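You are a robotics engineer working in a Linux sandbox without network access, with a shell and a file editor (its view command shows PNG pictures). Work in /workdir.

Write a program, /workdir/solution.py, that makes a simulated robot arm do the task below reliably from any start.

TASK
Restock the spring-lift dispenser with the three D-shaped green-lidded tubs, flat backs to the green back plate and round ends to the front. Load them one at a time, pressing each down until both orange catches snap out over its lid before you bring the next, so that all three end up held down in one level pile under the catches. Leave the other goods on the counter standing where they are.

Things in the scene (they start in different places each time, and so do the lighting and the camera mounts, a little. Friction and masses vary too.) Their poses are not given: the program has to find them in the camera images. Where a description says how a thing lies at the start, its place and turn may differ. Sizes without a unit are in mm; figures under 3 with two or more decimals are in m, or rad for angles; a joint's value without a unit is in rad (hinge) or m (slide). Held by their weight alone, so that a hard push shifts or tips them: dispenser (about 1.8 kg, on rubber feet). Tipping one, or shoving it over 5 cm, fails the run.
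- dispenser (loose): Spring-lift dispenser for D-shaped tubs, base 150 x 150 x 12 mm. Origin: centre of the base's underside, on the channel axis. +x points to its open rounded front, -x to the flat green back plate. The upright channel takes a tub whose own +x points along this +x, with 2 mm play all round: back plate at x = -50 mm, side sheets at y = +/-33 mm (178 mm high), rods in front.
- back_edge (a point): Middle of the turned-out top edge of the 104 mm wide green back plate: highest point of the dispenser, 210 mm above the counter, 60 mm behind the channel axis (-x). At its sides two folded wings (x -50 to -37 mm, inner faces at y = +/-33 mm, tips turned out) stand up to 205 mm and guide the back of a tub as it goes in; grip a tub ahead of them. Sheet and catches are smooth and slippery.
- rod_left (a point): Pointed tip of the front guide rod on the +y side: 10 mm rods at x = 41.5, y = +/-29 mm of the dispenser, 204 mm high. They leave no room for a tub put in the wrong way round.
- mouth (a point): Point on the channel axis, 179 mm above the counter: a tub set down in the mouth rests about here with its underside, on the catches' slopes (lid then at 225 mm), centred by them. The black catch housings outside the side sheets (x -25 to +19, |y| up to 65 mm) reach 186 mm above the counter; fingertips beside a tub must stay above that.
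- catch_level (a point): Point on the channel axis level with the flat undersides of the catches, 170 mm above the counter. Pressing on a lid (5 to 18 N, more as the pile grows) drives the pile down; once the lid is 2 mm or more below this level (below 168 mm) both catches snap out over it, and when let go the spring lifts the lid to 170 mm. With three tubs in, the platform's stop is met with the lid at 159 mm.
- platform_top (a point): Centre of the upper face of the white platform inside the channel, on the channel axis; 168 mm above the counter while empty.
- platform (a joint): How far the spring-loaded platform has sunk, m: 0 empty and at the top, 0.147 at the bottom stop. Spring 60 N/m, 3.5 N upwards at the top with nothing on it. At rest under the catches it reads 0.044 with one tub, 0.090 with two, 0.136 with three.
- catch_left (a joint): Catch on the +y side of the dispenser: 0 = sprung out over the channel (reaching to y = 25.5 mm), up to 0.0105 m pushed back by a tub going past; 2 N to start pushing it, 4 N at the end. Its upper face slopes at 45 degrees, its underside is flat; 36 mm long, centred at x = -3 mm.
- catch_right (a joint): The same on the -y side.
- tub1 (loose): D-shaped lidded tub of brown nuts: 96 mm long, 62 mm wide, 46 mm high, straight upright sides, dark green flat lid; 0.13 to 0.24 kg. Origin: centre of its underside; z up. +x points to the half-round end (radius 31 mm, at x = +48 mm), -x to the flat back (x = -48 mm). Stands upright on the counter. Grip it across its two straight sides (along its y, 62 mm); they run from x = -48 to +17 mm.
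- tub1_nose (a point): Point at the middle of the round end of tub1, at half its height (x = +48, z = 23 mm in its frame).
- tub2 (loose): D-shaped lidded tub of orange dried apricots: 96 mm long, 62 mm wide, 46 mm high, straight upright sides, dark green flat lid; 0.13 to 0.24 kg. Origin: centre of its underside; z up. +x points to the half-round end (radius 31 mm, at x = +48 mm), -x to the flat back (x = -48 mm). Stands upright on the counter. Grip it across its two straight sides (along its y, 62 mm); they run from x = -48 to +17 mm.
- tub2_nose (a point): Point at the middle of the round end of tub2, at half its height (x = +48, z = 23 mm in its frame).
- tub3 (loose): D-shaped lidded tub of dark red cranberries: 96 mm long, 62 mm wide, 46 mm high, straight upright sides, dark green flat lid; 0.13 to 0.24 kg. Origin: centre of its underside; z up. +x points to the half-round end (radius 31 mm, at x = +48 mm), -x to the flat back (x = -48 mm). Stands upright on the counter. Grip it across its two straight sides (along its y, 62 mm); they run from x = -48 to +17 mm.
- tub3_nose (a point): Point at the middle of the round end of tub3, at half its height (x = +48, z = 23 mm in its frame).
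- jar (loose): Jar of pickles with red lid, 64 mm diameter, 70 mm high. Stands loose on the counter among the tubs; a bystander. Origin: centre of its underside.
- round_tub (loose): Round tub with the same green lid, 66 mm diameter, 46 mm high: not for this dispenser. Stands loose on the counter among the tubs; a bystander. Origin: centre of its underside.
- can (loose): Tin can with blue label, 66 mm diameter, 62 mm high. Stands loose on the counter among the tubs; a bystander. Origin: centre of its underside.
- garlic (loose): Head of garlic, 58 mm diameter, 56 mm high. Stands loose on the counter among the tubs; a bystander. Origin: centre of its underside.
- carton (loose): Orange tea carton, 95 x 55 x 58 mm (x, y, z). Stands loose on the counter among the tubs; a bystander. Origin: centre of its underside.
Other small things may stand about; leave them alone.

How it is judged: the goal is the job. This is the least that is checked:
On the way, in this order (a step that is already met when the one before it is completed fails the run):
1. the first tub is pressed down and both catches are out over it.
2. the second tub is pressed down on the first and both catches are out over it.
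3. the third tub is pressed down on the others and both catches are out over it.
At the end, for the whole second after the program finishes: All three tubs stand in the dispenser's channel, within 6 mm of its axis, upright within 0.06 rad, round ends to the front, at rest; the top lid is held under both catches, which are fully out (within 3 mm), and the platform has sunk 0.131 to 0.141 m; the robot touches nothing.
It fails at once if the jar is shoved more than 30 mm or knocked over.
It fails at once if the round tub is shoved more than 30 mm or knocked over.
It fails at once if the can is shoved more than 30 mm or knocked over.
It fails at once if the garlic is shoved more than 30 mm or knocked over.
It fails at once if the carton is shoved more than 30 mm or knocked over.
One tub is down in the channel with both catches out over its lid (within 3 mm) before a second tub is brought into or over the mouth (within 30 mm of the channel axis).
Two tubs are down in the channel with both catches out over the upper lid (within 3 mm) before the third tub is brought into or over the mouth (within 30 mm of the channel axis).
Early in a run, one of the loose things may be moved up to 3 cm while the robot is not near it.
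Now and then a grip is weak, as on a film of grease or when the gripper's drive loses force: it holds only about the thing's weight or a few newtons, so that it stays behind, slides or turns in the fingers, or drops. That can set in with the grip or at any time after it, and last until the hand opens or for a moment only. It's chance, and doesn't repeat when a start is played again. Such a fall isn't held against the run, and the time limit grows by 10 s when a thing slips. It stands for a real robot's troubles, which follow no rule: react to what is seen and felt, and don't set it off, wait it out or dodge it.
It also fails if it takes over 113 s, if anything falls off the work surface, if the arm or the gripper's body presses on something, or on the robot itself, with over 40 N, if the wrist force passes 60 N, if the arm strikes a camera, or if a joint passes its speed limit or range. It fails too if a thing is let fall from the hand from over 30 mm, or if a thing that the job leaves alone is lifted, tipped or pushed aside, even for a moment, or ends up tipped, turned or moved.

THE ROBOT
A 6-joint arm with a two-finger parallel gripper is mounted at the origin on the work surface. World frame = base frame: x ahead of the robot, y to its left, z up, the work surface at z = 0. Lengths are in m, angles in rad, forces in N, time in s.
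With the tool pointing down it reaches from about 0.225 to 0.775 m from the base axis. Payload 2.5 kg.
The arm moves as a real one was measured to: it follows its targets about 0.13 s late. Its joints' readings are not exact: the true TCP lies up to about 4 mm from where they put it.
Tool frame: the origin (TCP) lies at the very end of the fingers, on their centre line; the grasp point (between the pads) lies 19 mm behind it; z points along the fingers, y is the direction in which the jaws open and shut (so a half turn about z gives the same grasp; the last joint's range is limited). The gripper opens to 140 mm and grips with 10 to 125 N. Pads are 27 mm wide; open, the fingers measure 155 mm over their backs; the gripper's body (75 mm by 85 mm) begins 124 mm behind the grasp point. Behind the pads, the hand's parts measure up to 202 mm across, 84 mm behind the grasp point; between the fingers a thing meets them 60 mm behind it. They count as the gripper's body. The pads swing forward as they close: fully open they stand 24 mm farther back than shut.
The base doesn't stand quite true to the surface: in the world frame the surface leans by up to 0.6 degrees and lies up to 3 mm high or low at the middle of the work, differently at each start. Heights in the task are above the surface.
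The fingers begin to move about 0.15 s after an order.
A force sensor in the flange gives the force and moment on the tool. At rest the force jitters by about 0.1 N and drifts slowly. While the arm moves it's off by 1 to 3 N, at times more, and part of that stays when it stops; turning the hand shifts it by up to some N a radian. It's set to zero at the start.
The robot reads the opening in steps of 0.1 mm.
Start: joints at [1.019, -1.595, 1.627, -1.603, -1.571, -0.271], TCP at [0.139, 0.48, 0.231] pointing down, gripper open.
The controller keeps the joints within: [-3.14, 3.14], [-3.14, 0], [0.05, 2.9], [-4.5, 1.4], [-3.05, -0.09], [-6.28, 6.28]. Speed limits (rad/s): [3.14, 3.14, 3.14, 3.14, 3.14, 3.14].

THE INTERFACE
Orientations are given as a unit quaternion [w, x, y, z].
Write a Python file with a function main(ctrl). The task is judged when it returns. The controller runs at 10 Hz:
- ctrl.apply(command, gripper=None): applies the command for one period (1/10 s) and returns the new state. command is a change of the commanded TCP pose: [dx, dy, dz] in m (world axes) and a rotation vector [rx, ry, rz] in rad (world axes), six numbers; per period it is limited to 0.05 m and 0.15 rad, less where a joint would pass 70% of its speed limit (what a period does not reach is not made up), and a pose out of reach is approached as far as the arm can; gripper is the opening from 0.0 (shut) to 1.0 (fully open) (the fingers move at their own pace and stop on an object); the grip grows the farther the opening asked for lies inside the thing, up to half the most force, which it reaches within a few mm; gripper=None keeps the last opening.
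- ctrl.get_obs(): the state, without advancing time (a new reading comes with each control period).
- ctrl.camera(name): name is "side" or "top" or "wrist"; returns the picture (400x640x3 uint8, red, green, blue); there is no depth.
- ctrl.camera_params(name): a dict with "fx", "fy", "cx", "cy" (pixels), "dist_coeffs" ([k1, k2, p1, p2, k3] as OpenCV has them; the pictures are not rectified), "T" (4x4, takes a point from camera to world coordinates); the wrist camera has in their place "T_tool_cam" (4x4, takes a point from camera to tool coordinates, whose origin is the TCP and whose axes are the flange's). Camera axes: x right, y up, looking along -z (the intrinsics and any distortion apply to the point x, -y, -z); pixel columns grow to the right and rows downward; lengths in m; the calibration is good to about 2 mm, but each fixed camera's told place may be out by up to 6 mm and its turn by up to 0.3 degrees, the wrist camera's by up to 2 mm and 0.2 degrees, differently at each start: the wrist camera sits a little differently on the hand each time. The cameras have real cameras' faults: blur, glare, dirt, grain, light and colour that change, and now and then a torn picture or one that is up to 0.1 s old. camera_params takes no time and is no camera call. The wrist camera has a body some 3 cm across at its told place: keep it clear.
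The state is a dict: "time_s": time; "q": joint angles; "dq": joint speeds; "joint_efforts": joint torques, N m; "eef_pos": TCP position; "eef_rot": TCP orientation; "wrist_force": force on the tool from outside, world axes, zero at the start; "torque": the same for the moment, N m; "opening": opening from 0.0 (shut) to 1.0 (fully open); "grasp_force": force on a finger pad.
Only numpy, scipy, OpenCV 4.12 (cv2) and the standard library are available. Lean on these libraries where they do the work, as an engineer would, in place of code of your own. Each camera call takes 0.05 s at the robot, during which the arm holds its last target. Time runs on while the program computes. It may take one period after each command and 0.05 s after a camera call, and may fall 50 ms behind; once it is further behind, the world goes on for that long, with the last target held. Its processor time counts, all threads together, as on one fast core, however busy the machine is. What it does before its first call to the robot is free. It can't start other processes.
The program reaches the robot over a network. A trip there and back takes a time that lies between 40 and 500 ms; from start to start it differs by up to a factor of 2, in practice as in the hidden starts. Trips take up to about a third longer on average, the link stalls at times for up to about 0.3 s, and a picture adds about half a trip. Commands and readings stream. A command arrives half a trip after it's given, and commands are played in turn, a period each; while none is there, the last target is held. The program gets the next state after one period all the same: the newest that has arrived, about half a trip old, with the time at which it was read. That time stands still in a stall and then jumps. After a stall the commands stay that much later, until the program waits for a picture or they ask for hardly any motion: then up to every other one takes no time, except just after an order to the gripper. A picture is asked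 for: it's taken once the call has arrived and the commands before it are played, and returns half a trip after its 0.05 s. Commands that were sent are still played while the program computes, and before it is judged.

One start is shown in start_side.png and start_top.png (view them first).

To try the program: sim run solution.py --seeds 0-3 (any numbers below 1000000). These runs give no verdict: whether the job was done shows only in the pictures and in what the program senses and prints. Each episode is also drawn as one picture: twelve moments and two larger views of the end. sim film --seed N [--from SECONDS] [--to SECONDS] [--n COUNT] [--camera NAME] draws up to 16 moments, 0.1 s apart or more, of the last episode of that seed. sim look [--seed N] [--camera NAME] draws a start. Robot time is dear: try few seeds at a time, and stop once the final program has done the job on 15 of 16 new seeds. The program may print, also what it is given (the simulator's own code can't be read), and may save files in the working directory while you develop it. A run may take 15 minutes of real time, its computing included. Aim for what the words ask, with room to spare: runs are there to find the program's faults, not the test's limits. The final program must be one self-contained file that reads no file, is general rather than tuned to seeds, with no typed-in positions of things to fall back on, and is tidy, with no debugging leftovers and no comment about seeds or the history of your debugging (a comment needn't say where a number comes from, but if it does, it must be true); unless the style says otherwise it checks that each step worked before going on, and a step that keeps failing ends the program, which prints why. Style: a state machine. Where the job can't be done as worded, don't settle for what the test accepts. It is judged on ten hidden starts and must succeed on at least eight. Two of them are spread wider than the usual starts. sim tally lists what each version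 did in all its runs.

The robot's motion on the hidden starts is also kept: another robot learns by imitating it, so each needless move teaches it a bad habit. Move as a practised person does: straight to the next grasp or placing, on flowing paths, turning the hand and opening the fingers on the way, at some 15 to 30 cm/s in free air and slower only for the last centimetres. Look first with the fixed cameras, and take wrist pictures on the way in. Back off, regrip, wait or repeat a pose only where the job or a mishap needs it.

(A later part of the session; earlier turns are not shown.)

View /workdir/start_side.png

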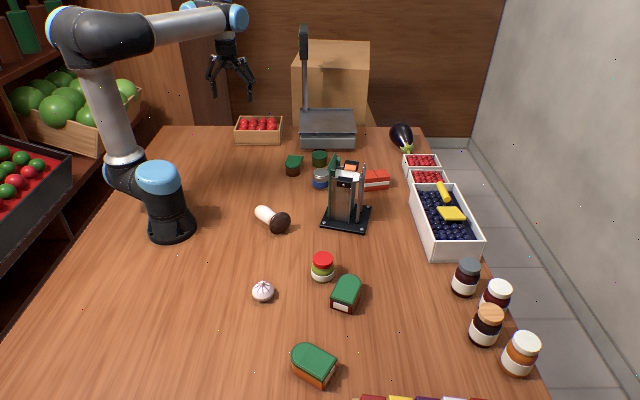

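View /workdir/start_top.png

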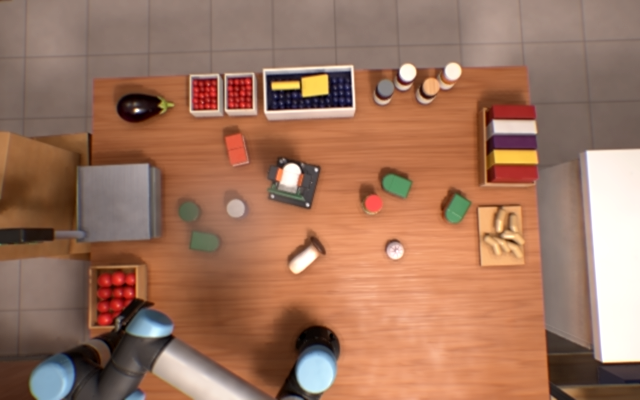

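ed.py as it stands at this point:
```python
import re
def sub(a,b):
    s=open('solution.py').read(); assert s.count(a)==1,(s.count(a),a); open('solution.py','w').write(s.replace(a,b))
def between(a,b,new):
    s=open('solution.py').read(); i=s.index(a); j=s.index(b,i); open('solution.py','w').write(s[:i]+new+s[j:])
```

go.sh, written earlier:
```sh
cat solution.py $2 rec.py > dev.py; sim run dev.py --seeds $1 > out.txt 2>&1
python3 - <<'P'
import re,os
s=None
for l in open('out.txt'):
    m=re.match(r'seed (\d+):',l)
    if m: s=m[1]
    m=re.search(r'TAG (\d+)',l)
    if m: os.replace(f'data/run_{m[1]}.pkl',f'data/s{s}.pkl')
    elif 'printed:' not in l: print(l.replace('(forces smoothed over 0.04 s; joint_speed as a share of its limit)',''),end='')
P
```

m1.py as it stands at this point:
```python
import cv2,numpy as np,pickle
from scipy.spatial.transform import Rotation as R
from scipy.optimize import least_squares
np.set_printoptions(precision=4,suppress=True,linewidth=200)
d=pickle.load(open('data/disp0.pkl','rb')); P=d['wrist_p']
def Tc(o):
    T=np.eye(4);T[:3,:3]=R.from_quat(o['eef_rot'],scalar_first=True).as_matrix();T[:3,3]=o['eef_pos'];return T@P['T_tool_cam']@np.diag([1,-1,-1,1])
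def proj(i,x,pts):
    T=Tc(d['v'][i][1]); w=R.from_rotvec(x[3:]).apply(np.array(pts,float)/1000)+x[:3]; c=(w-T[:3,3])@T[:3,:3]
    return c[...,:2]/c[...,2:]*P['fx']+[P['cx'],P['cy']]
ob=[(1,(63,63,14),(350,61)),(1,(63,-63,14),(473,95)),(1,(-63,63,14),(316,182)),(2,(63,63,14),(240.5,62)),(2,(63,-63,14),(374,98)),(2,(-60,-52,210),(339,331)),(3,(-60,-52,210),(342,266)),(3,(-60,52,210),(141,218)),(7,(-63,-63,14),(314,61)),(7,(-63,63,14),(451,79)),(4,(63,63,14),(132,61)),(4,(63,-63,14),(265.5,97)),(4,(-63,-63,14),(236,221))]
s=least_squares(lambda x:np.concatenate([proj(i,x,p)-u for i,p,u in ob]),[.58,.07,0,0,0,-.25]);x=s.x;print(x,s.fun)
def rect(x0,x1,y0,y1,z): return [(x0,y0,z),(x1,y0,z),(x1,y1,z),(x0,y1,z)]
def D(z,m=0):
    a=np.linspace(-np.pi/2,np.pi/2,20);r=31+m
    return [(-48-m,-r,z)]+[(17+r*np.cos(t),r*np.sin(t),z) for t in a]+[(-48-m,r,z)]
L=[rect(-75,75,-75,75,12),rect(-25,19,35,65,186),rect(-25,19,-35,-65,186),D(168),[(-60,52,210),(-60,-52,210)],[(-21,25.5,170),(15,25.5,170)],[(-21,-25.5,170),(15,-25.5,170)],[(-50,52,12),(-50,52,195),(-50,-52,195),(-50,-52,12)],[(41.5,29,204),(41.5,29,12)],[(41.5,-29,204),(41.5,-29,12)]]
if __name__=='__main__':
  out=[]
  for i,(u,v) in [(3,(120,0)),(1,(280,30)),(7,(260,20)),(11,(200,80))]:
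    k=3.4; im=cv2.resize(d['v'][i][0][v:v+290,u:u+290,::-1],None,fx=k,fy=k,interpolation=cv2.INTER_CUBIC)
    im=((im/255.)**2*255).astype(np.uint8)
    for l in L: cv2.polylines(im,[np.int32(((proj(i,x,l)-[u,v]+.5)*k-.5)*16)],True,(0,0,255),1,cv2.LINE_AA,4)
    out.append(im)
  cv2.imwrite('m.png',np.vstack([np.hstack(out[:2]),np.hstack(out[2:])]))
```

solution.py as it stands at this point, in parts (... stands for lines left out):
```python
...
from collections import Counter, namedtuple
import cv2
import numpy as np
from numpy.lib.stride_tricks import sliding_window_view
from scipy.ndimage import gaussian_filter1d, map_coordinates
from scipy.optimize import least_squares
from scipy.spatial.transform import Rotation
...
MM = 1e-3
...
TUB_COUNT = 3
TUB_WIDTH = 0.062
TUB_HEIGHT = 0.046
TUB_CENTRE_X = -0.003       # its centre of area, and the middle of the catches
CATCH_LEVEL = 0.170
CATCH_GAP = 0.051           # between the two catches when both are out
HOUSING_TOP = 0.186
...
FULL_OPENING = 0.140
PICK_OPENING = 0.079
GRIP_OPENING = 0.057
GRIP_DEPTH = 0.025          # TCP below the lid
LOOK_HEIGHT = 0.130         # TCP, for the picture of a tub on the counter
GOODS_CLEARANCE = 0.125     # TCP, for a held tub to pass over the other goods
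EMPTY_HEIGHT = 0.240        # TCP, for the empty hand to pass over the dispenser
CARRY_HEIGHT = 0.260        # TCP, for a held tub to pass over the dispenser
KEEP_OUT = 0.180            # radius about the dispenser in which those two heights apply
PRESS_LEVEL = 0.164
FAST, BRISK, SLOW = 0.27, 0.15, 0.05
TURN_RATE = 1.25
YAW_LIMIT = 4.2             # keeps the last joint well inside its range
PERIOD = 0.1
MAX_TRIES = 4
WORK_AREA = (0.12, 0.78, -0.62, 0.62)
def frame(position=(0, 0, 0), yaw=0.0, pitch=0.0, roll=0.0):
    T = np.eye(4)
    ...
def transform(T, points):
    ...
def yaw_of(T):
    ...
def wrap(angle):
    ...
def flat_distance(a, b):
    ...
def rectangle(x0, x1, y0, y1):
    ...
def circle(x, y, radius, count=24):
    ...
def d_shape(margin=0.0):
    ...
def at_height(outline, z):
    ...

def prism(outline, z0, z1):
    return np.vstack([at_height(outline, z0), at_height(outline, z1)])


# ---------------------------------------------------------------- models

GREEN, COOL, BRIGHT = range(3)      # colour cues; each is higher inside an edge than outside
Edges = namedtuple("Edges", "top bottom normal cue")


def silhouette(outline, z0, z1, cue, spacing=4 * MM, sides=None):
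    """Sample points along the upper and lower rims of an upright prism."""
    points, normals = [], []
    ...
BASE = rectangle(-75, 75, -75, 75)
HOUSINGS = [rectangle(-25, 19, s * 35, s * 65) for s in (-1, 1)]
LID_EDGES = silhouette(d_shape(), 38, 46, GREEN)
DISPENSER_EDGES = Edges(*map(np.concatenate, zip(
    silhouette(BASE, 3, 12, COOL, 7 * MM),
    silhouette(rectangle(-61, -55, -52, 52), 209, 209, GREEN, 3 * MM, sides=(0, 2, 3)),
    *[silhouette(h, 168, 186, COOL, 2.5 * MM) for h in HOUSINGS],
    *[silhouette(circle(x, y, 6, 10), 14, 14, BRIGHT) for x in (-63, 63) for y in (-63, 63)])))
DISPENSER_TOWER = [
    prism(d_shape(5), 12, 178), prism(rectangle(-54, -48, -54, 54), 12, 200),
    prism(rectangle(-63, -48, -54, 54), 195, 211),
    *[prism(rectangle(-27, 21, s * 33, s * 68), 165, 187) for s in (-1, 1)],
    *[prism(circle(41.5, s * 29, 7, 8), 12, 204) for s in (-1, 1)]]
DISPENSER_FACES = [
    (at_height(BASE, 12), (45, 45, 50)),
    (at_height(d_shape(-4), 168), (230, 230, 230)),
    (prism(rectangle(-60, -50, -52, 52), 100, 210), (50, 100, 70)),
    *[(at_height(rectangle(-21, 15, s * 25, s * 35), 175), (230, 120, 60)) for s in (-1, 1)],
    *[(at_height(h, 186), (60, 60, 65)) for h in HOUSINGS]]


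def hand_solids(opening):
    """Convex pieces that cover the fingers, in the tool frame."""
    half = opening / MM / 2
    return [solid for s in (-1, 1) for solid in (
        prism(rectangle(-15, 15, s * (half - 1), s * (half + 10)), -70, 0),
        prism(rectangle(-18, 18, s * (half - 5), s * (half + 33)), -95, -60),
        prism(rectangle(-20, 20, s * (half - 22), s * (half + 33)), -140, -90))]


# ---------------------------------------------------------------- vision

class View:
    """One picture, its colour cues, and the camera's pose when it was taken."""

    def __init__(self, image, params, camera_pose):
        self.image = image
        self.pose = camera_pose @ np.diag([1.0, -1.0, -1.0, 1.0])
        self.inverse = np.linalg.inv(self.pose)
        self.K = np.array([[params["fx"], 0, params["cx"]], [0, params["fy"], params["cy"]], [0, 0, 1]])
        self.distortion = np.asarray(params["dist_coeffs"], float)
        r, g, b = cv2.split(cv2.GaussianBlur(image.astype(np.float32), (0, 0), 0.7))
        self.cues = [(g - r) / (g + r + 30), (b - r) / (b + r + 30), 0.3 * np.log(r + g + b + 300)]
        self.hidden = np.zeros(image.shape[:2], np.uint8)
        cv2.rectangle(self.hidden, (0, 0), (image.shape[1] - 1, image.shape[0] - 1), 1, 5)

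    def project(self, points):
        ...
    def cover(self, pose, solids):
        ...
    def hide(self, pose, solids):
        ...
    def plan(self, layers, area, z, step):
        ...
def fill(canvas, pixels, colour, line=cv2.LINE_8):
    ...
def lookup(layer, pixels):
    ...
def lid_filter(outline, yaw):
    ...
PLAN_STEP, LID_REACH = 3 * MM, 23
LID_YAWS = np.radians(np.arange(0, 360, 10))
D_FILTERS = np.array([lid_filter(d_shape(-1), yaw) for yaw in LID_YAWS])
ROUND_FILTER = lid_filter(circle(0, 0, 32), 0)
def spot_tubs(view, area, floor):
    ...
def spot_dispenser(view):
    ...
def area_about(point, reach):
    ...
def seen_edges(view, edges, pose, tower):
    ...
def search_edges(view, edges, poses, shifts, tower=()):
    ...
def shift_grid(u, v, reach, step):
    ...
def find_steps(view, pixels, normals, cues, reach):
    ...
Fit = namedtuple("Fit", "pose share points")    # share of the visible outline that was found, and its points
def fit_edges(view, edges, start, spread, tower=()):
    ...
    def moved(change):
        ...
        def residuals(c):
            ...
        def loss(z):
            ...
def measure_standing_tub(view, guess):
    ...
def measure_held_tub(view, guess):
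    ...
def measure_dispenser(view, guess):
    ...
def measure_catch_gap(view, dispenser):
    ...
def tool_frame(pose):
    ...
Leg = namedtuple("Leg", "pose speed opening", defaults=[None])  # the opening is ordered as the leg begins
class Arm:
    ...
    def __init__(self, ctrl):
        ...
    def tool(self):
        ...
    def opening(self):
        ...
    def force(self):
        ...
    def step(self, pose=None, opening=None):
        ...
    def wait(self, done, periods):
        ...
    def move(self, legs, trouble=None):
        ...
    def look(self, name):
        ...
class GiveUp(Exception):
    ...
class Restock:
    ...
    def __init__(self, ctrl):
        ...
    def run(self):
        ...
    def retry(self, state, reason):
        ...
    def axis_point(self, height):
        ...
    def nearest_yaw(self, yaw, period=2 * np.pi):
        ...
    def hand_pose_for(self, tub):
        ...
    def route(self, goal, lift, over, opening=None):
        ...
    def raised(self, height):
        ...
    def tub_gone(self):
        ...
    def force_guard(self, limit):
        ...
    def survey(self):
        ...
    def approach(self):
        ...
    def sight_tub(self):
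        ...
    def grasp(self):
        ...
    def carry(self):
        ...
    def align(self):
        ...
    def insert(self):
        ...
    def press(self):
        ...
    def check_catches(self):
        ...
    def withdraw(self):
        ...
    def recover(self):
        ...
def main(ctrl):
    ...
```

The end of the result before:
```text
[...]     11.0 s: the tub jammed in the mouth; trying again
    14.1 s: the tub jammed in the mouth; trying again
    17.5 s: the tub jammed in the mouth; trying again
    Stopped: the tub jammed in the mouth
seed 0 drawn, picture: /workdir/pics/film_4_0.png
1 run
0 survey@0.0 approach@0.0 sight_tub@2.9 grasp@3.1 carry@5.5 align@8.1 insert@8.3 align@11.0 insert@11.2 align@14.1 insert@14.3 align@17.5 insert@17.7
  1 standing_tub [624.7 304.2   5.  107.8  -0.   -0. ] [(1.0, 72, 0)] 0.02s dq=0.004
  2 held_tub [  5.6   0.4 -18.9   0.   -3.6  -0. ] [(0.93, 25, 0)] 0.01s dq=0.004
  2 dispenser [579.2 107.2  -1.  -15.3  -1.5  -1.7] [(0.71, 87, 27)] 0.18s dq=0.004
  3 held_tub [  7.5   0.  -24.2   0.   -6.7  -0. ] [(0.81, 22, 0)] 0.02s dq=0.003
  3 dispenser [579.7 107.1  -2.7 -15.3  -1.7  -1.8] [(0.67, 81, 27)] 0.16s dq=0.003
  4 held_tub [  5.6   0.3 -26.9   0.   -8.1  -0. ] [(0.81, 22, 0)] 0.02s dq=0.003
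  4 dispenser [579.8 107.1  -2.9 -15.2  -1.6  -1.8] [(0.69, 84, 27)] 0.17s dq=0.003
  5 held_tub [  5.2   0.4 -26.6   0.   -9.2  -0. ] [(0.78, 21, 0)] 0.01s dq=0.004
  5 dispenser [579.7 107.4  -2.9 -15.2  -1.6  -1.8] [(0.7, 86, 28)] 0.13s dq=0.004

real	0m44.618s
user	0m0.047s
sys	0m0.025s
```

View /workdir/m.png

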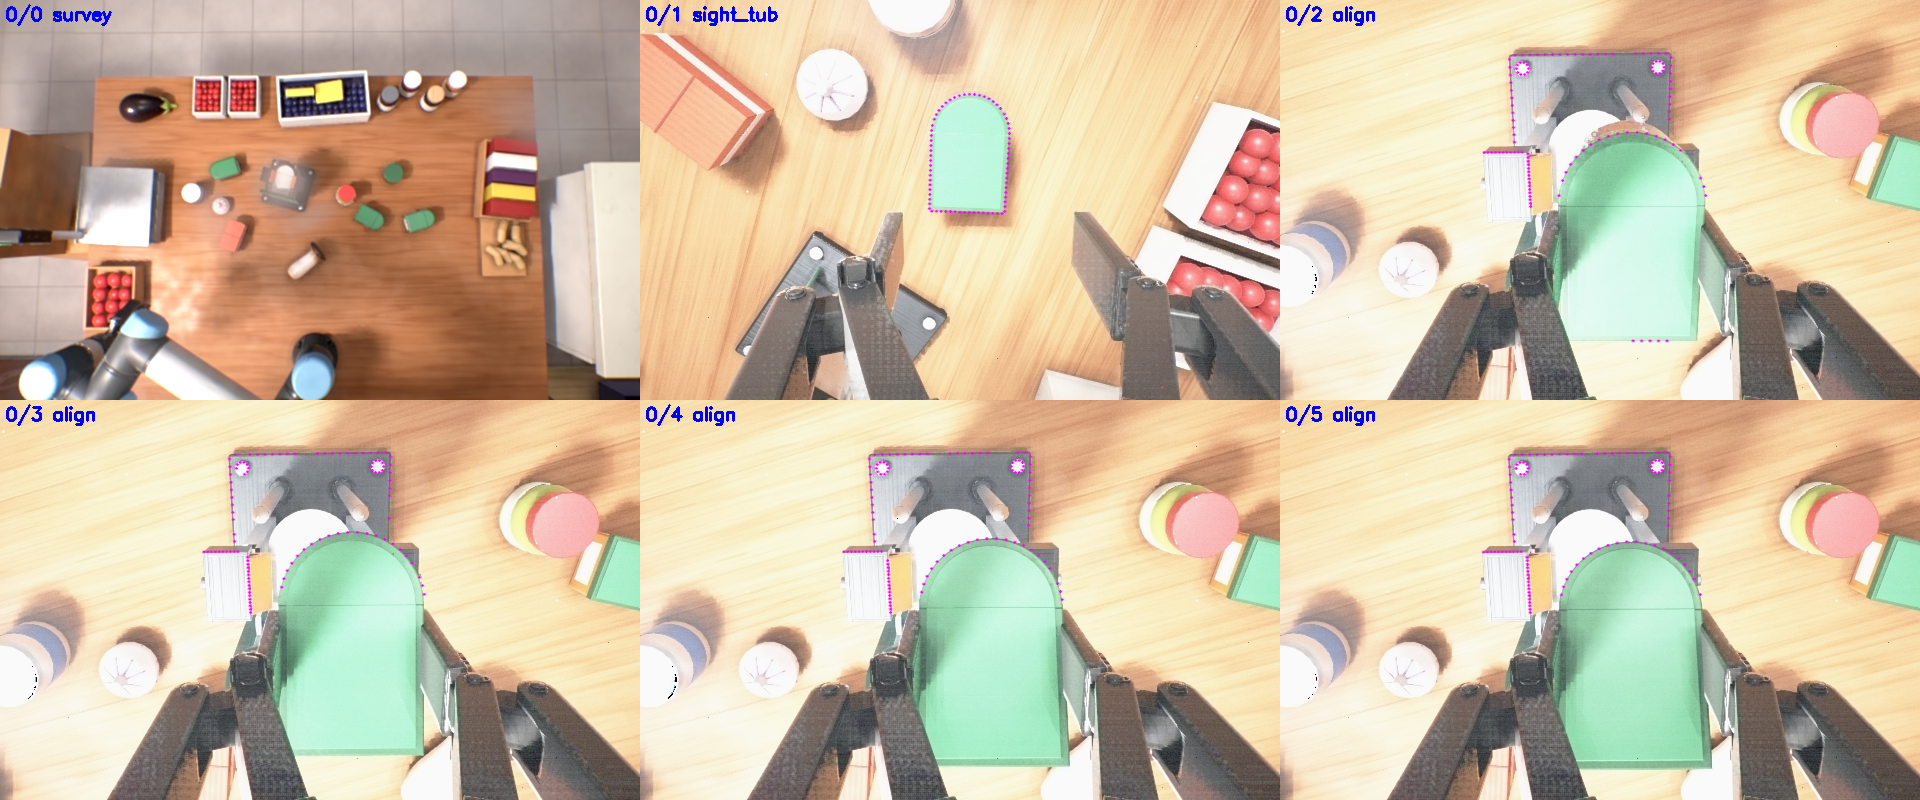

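```bash
cd /workdir; cat > ov1.py <<'E'

def align(self):
    a=self.arm; p0=a.pose.copy()
    for yaw in (p0[3], p0[3]-np.pi*np.sign(p0[3])):
        for back in (0.03,0.055):
            p=p0.copy(); p[3]=yaw; p[:2]-=back*np.array([np.cos(yaw),np.sin(yaw)])
            a.move([Leg(p,FAST)]); a.look('wrist')
Restock.align=align
E
bash go.sh 1-4 ov1.py; python3 -c "
import cv2,numpy as np,pickle
rows=[]
for s in range(1,5):
    L=pickle.load(open(f'data/s{s}.pkl','rb')); rows.append(np.hstack([i[1][:,150:530,::-1] for i in L['im'][1:6]]))
cv2.imwrite('m.png',np.vstack([r for r in rows if r.shape==rows[0].shape]))"
```

View /workdir/m.png

```text
seed 1: ran (14.72 s, 0.08 s of it while the program computed)
  peaks : {'wrist_N': 10.86, 'joint_speed': 0.4}
seed 2: ran (15.26 s, 0.08 s of it while the program computed)
  peaks : {'wrist_N': 14.87, 'joint_speed': 0.57}
seed 3: ran (15.91 s, 0.06 s of it while the program computed)
  peaks : {'wrist_N': 12.94, 'joint_speed': 0.4}
seed 4: ran (16.0 s, 0.09 s of it while the program computed)
  peaks : {'wrist_N': 12.99, 'joint_speed': 0.4}
seed 1 drawn, picture: /workdir/pics/film_8_1.png
seed 2 drawn, picture: /workdir/pics/film_8_2.png
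seed 3 drawn, picture: /workdir/pics/film_8_3.png
seed 4 drawn, picture: /workdir/pics/film_8_4.png
4 run
```

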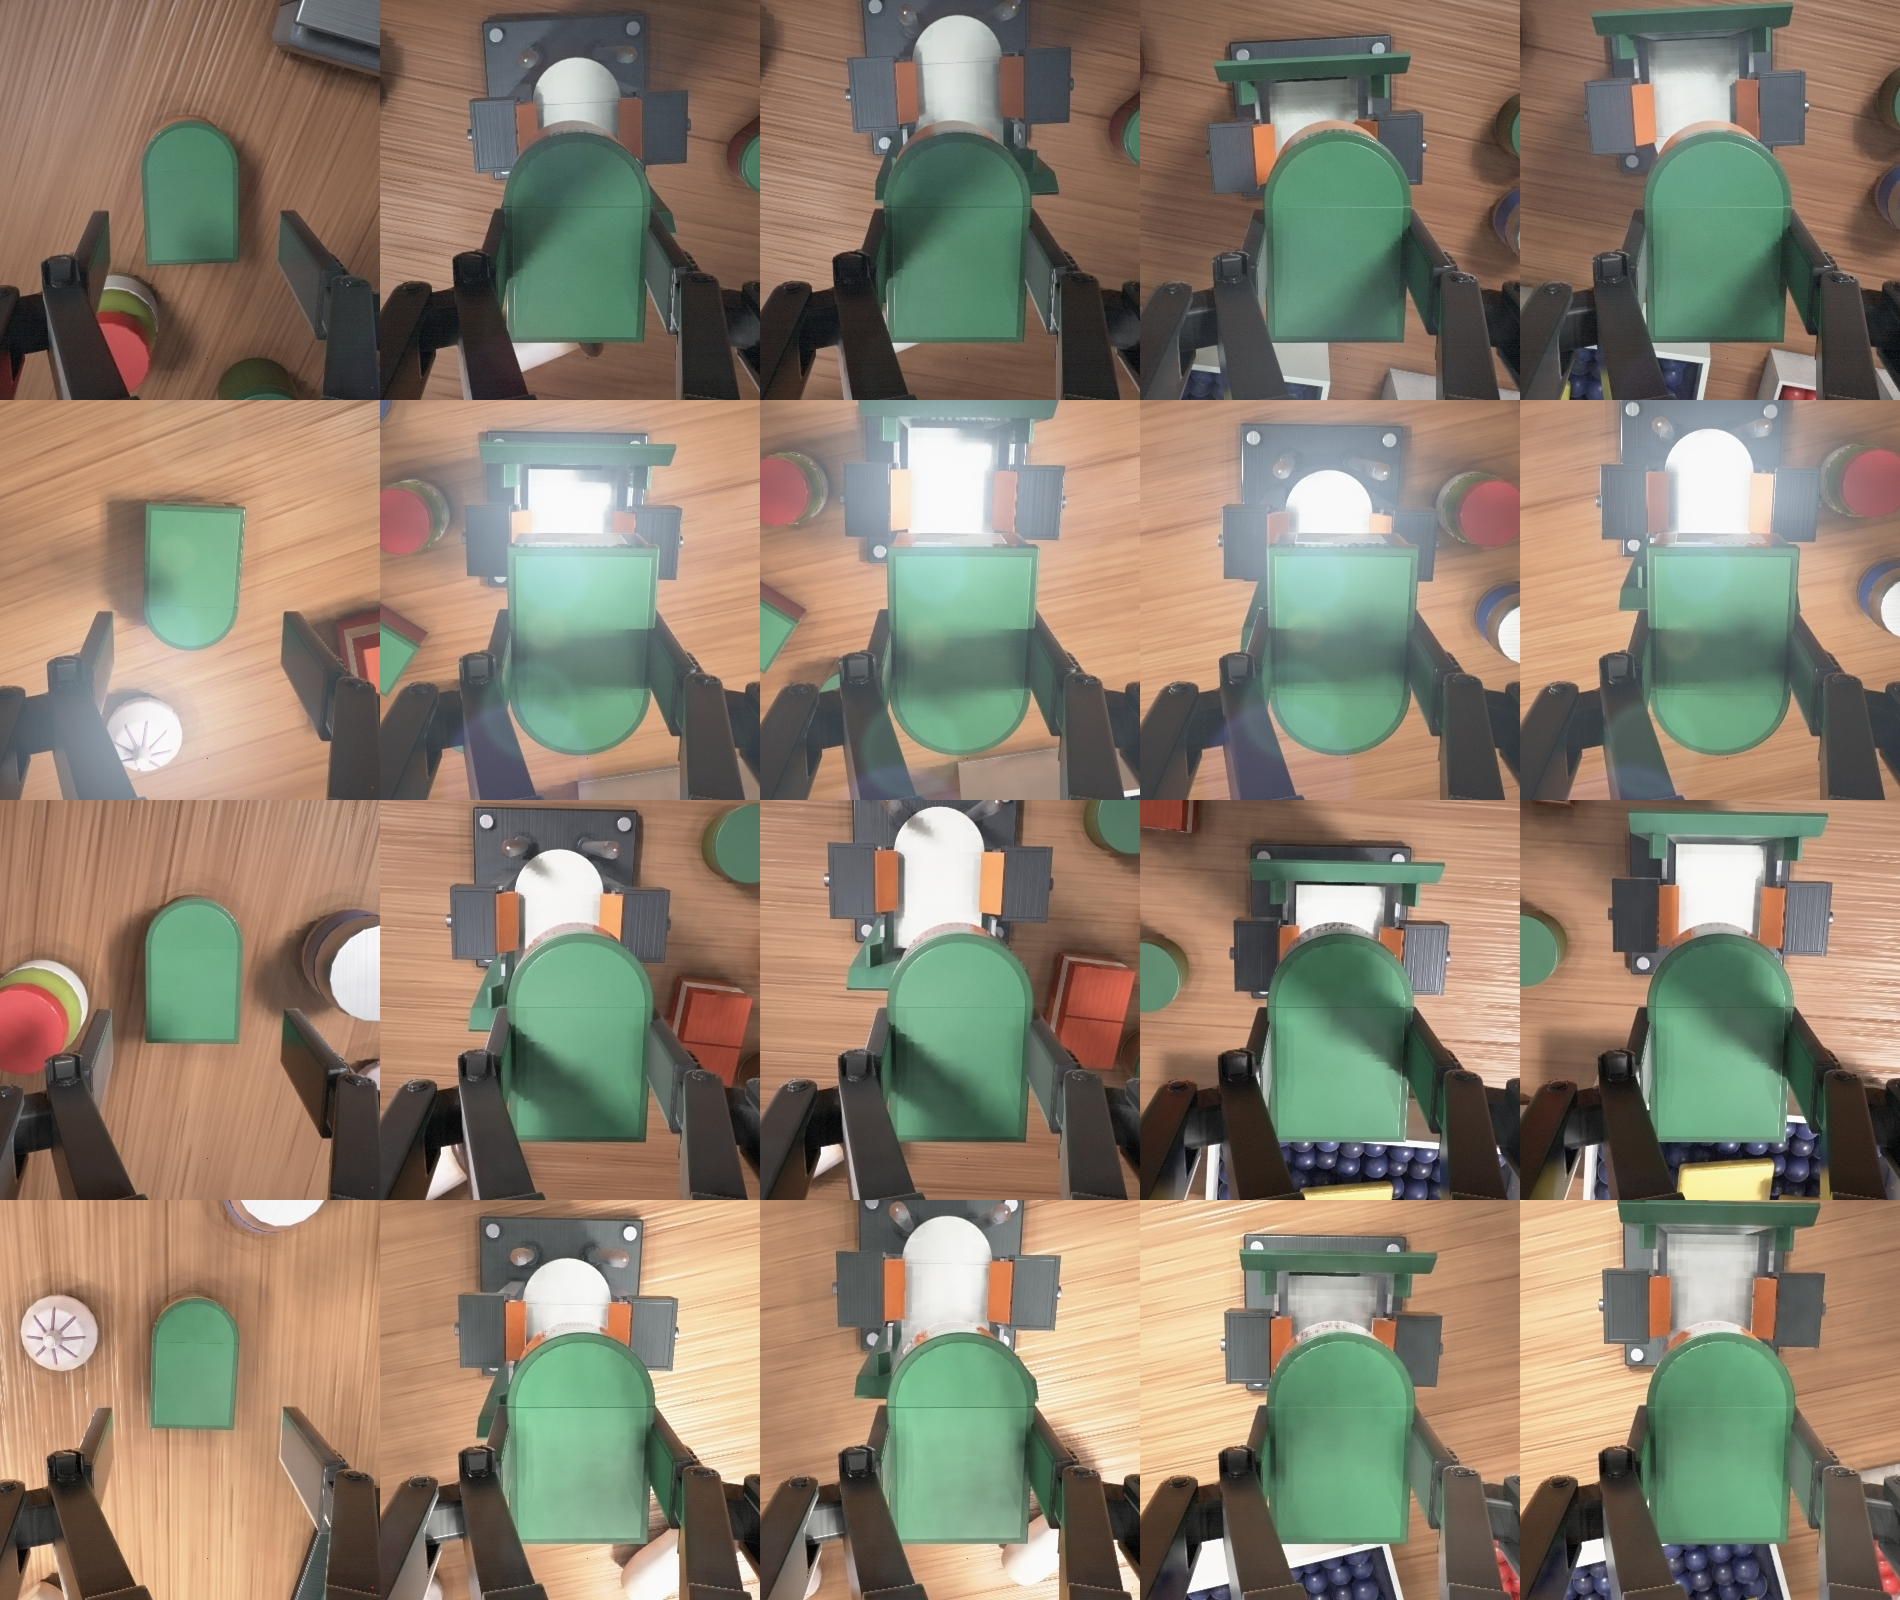

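```bash
cd /workdir; python3 - <<'E'
from ed import *
between('def hand_solids','# ---------------------------------------------------------------- vision','''def hand_solids(opening):
    """Convex pieces that cover the pads and their inner and outer links, in the tool frame."""
    half = opening / MM / 2
    tip = np.sqrt(100 ** 2 - (half - 5) ** 2) - 100

    def section(depth, side, y0, y1, z):
        return at_height(rectangle(-depth, depth, side * y0, side * y1), z)

    return [np.vstack(ends) for s in (-1, 1) for ends in (
        (section(14.5, s, half, half + 9, tip), section(14.5, s, half, half + 9, tip - 66)),
        (section(19, s, half + 1, half + 15, tip - 72), section(19, s, 5, 20, -170)),
        (section(15, s, half + 15, half + 32, tip - 78), section(15, s, 35, 65, -170)))]


''')
sub('GREEN, COOL, BRIGHT = range(3)      #','GREEN, COOL, WARM, BRIGHT = range(4)    #')
sub('''        self.cues = [(g - r) / (g + r + 30), (b - r) / (b + r + 30), 0.3''','''        cool = (b - r) / (b + r + 30)
        self.cues = [(g - r) / (g + r + 30), cool, -cool, 0.3''')
E
cat > cal.py <<'E'
import pickle,solution as S
from solution import *
np.set_printoptions(precision=2,suppress=True,linewidth=200)
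def p6(T): return np.r_[T[:3,3]*1000,Rotation.from_matrix(T[:3,:3]).as_euler('ZYX',degrees=True)]
def mk(im,P,o):
    T=frame(o['eef_pos']);T[:3,:3]=Rotation.from_quat(np.roll(o['eef_rot'],-1)).as_matrix()
    v=View(im,P,T@P['T_tool_cam']); v.hide(T,hand_solids(o['opening']*.14)); return v,T
par=dict(b=(75,.3),bz0=(3,3),sx=(63,1),sr=(6,1),sz=(14,1),fx=(-61,2),fz=(209,1),fy=(52,.3),fy_z=(207,2),hx0=(-25,.3),hx1=(19,.3),hy=(65,.3),hz0=(168,8),hz1=(186,.5),cx0=(-21,.3),cx1=(15,.3),cy=(25.5,.3),cz=(170.5,1),czm=(175,3),hi=(36,2),hiz0=(181,5),hiz1=(186,1))
names=list(par); m0=np.array([par[n][0] for n in names],float); sd=np.array([par[n][1] for n in names])
def line(a,b,z0,z1,cue,n):
    a=np.array(a)*MM;b=np.array(b)*MM; return silhouette(np.array([a,b]),z0,z1,cue,np.linalg.norm(a-b)/n,[0])
def model(m):
    p=namedtuple('p',names)(*m); E=[]
    def rect(r,z0,z1,cue,ns):
        for i,n in enumerate(ns):
            if n: E.append(line(r[i]/MM,r[(i+1)%4]/MM,z0,z1,cue,n))
    rect(rectangle(-p.b,p.b,-p.b,p.b),p.bz0,12,COOL,[21]*4)
    rect(rectangle(p.fx,-55,-p.fy,p.fy),p.fz,p.fz,GREEN,[0,0,0,34])
    rect(rectangle(-59,-54,-p.fy,p.fy),p.fy_z,p.fy_z,GREEN,[3,0,3,0])
    for s in (-1,1):
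        o,i=(0,2) if s<0 else (2,0)
        n=[0,12,0,12];n[o]=17; rect(rectangle(p.hx0,p.hx1,s*36,s*p.hy),p.hz0,p.hz1,COOL,n)
        n=[0]*4;n[i]=12; rect(rectangle(-19,13,s*p.hi,s*65),p.hiz0,p.hiz1,COOL,n)
        rect(rectangle(-19,13,s*p.cy,s*35),p.cz,p.cz,WARM,n)
        rect(rectangle(p.cx0,p.cx1,s*27,s*33),p.czm,p.czm,WARM,[0,3,0,3])
    for x in (-1,1):
        for y in (-1,1): E.append(silhouette(circle(x*p.sx,y*p.sx,p.sr,10),p.sz,p.sz,BRIGHT))
    return Edges(*map(np.concatenate,zip(*E)))
V=[]
d=pickle.load(open('data/disp0.pkl','rb'))
for im,o in d['v'][1:]: V.append([mk(im,d['wrist_p'],o)[0],frame((.58,.106,.003),-.26)])
for s in range(1,5):
    L=pickle.load(open(f'data/c{s}.pkl','rb')); n,im,P,o,_=L['im'][0]; D=spot_dispenser(View(im,P,P['T']))
    for n,im,P,o,_ in L['im'][2:]:
        v,T=mk(im,P,o); g=T@frame(roll=np.pi)@frame(yaw=np.pi*(s==2))@frame((.003,0,-.021)); t=measure_held_tub(v,g); print(s,p6(np.linalg.inv(g)@t))
        v.h0=v.hidden.copy(); v.t=t; v.hide(t,[prism(d_shape(1.5),0,46)]); V.append([v,D])
m=m0.copy(); spread=np.array([.01,.01,.01,.01,.01,.1])
for it in range(3):
    E=S.DISPENSER_EDGES=model(m); O=[]
    for e in V:
        v=e[0]; g=frame(e[1][:3,3],yaw_of(e[1])); e[1]=T=measure_dispenser(v,g)
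        eye=transform(np.linalg.inv(T),v.pose[:3,3]); fc=(np.sum((eye-E.top)*E.normal,1)>0)[:,None]
        pts,nr,idx=seen_edges(v,E._replace(cue=np.arange(len(E.cue))),T,DISPENSER_TOWER); px=v.project(transform(T,pts))
        off,ok=find_steps(v,px,nr,E.cue[idx],3); ok&=lookup(v.hidden,px)==0
        O.append((fc,idx[ok],nr[ok],(px+nr*off[:,None])[ok],frame(T[:3,3],yaw_of(T))))
    cache={}
    def res(x):
        k=x[:len(m)].tobytes()
        if k not in cache: cache[k]=model(m0+sd*x[:len(m)])
        E=cache[k]; r=[x[:len(m)]*2,x[len(m):]*.7]
        for (v,_),(fc,idx,nr,tg,T),c in zip(V,O,x[len(m):].reshape(-1,6)*spread):
            e=np.sum((v.project(transform(T@frame(c[:3],*c[:2:-1]),np.where(fc,E.bottom,E.top)[idx]))-tg)*nr,1); r.append(np.sign(e)*np.sqrt(np.log1p(e*e)))
        return np.concatenate(r)
    r=least_squares(res,np.r_[(m-m0)/sd,np.zeros(6*len(V))],max_nfev=8); m=m0+sd*r.x[:len(m)]
    print({n:round(float(a),2) for n,a in zip(names,m)},np.sqrt(np.mean(r.fun**2)))
for (v,T),o in zip(V,O): print(p6(T@frame((0,0,.18))),len(o[1]))
out=[]
for i in (1,6,11,15,19,25):
    v,T=V[i];k=2; c=v.image[...,::-1].copy(); c=cv2.resize(c,None,fx=k,fy=k,interpolation=cv2.INTER_CUBIC)
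    cs=cv2.findContours(cv2.resize(getattr(v,'h0',v.hidden),None,fx=k,fy=k),cv2.RETR_LIST,1)[0]; cv2.drawContours(c,cs,-1,(255,255,0))
    pts=v.project(transform(T,seen_edges(v,E,T,DISPENSER_TOWER)[0])); pts=pts[lookup(v.hidden,pts)==0]
    if hasattr(v,'t'): pts=np.vstack([pts,v.project(transform(v.t,seen_edges(v,LID_EDGES,v.t,())[0]))])
    for u in pts: cv2.circle(c,tuple(np.int32(((u+.5)*k-.5)*16)),14,(255,0,255),-1,cv2.LINE_AA,4)
    out.append(c[:,380:1030])
cv2.imwrite('m.png',np.vstack([np.hstack(out[:3]),np.hstack(out[3:])]))
E
for s in 1 2 3 4; do cp data/s$s.pkl data/c$s.pkl; done; time python3 cal.py
cat > tr.py <<'E'
import sys,pickle,numpy as np
np.set_printoptions(precision=1,suppress=True,linewidth=200)
L=pickle.load(open(f'data/s{sys.argv[1]}.pkl','rb'))
for c,g,o,st in L['obs']:
    if float(sys.argv[2])<=o['time_s']<=float(sys.argv[3]): print(f"{o['time_s']:.2f}",st[:6],f'{c[2]*1000:.1f}','' if g is None else f'G{g*140:.0f}',o['eef_pos']*1000,o['wrist_force'],f"{o['opening']*140:.1f} {o['grasp_force']:.0f}")
E
python3 tr.py 0 4.7 6.0;python3 tr.py 0 9 10.6
```

View /workdir/m.png

```text
1 [ 2.62  2.34  3.03 -0.05 -3.24 -0.03]
1 [ 0.33  2.12  0.26  0.15 -1.14 -0.01]
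1 [ 0.16  2.22 -0.22  0.04 -0.54  0.03]
1 [ 1.87  2.3   1.63 -0.04 -2.47  0.05]
2 [ 0.46 -0.35  0.14  0.03  0.59  0.02]
2 [ 0.24 -0.31  0.38 -0.01  0.94 -0.  ]
4.73 grasp -4.6  [625.7 301.4  58.2] [-3.1 -0.8  0.3] 79.0 0
4.83 grasp -2.0  [625.6 301.3  46. ] [-3.4 -0.3 -0.8] 79.0 0
4.93 grasp -0.4  [625.5 301.3  36.6] [-3.1  1.  -0.5] 79.0 0
5.03 grasp 0.0  [625.6 301.3  30.8] [-3.2 -0.5 -0.2] 79.0 0
5.12 grasp 0.0 G57 [625.5 301.3  27.8] [-4.6 -0.5 -0.6] 79.0 0
5.22 grasp 0.0  [625.5 301.3  26.4] [-3.9 -0.8  0.6] 79.0 0
5.33 grasp 0.0  [625.6 301.3  26.1] [-4.  -0.5  0.3] 79.0 0
5.43 grasp 0.0  [625.6 301.3  26. ] [-3.9 -0.3  0.1] 71.1 0
5.53 grasp 0.0  [626.  301.5  26.6] [-3.1 -0.4  4.8] 59.4 62
5.63 carry 0.8  [626.  301.5  26.7] [-3.2 -0.3  4.6] 59.4 62
5.73 carry 5.6  [626.  301.4  26.6] [-3.1 -0.4  4.8] 59.4 62
5.83 carry 13.5  [626.  301.4  26.6] [-2.4 -0.   2.1] 59.4 62
5.92 carry 21.3  [625.5 301.3  26.9] [-3.2 -0.8 -2.4] 59.3 63
9.07 insert -1.2  [569.   88.9 259.9] [ 4.5 -5.9 -2.1] 59.3 63
9.17 insert -3.0  [569.   88.9 259.8] [ 4.5 -5.9 -1.9] 59.3 63
9.27 insert -4.7  [569.1  89.2 259.6] [ 4.6 -6.  -1.2] 59.3 63
9.37 insert -5.6  [569.2  90.6 258.7] [ 4.9 -6.2 -1.9] 59.3 63
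9.47 insert -5.6  [569.4  93.8 256.2] [ 4.6 -7.9 -1.6] 59.3 63
9.56 insert -5.3  [569.6  98.6 252.6] [ 4.1 -7.2 -1.7] 59.3 63
9.67 insert -5.1  [570.  105.3 247.1] [ 4.1 -7.9 -0.5] 59.3 63
9.77 insert -5.0  [570.3 110.5 241.6] [ 3.5 -6.1 -1.4] 59.3 63
9.87 insert -5.0  [570.5 113.7 236.2] [ 3.7 -6.3 -2.1] 59.3 63
9.97 insert -5.0  [571.6 114.8 231.9] [ 9.  -9.   7.5] 59.3 64
10.07 insert -5.0  [572.2 114.5 227.8] [  9.8 -13.9  28.6] 59.4 66
10.17 insert 0.4  [572.8 113.9 224. ] [  9.9 -15.5  27.5] 59.4 67
10.27 insert 2.8  [572.8 113.6 219. ] [  9.  -17.   26.6] 59.4 69
10.37 insert 6.6  [573.1 113.1 214.8] [ 10.4 -20.5  32.7] 59.4 71
10.47 insert 10.5  [573.3 112.7 213.9] [ 10.9 -17.3  32.8] 59.4 71
10.57 insert 12.2  [572.5 112.2 214.8] [  9.9 -11.5  12.4] 59.4 70
Traceback (most recent call last):
  File "/workdir/cal.py", line 35, in <module>
    v,T=mk(im,P,o); g=T@frame(roll=np.pi)@frame(yaw=np.pi*(s==2))@frame((.003,0,-.021)); t=measure_held_tub(v,g); print(s,p6(np.linalg.inv(g)@t))
                                                                                                                             ~~~~~~~~~~~~~~~~^~
ValueError: matmul: Input operand 1 does not have enough dimensions (has 0, gufunc core with signature (n?,k),(k,m?)->(n?,m?) requires 1)

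real	0m1.175s
user	0m1.419s
sys	0m0.152s
```

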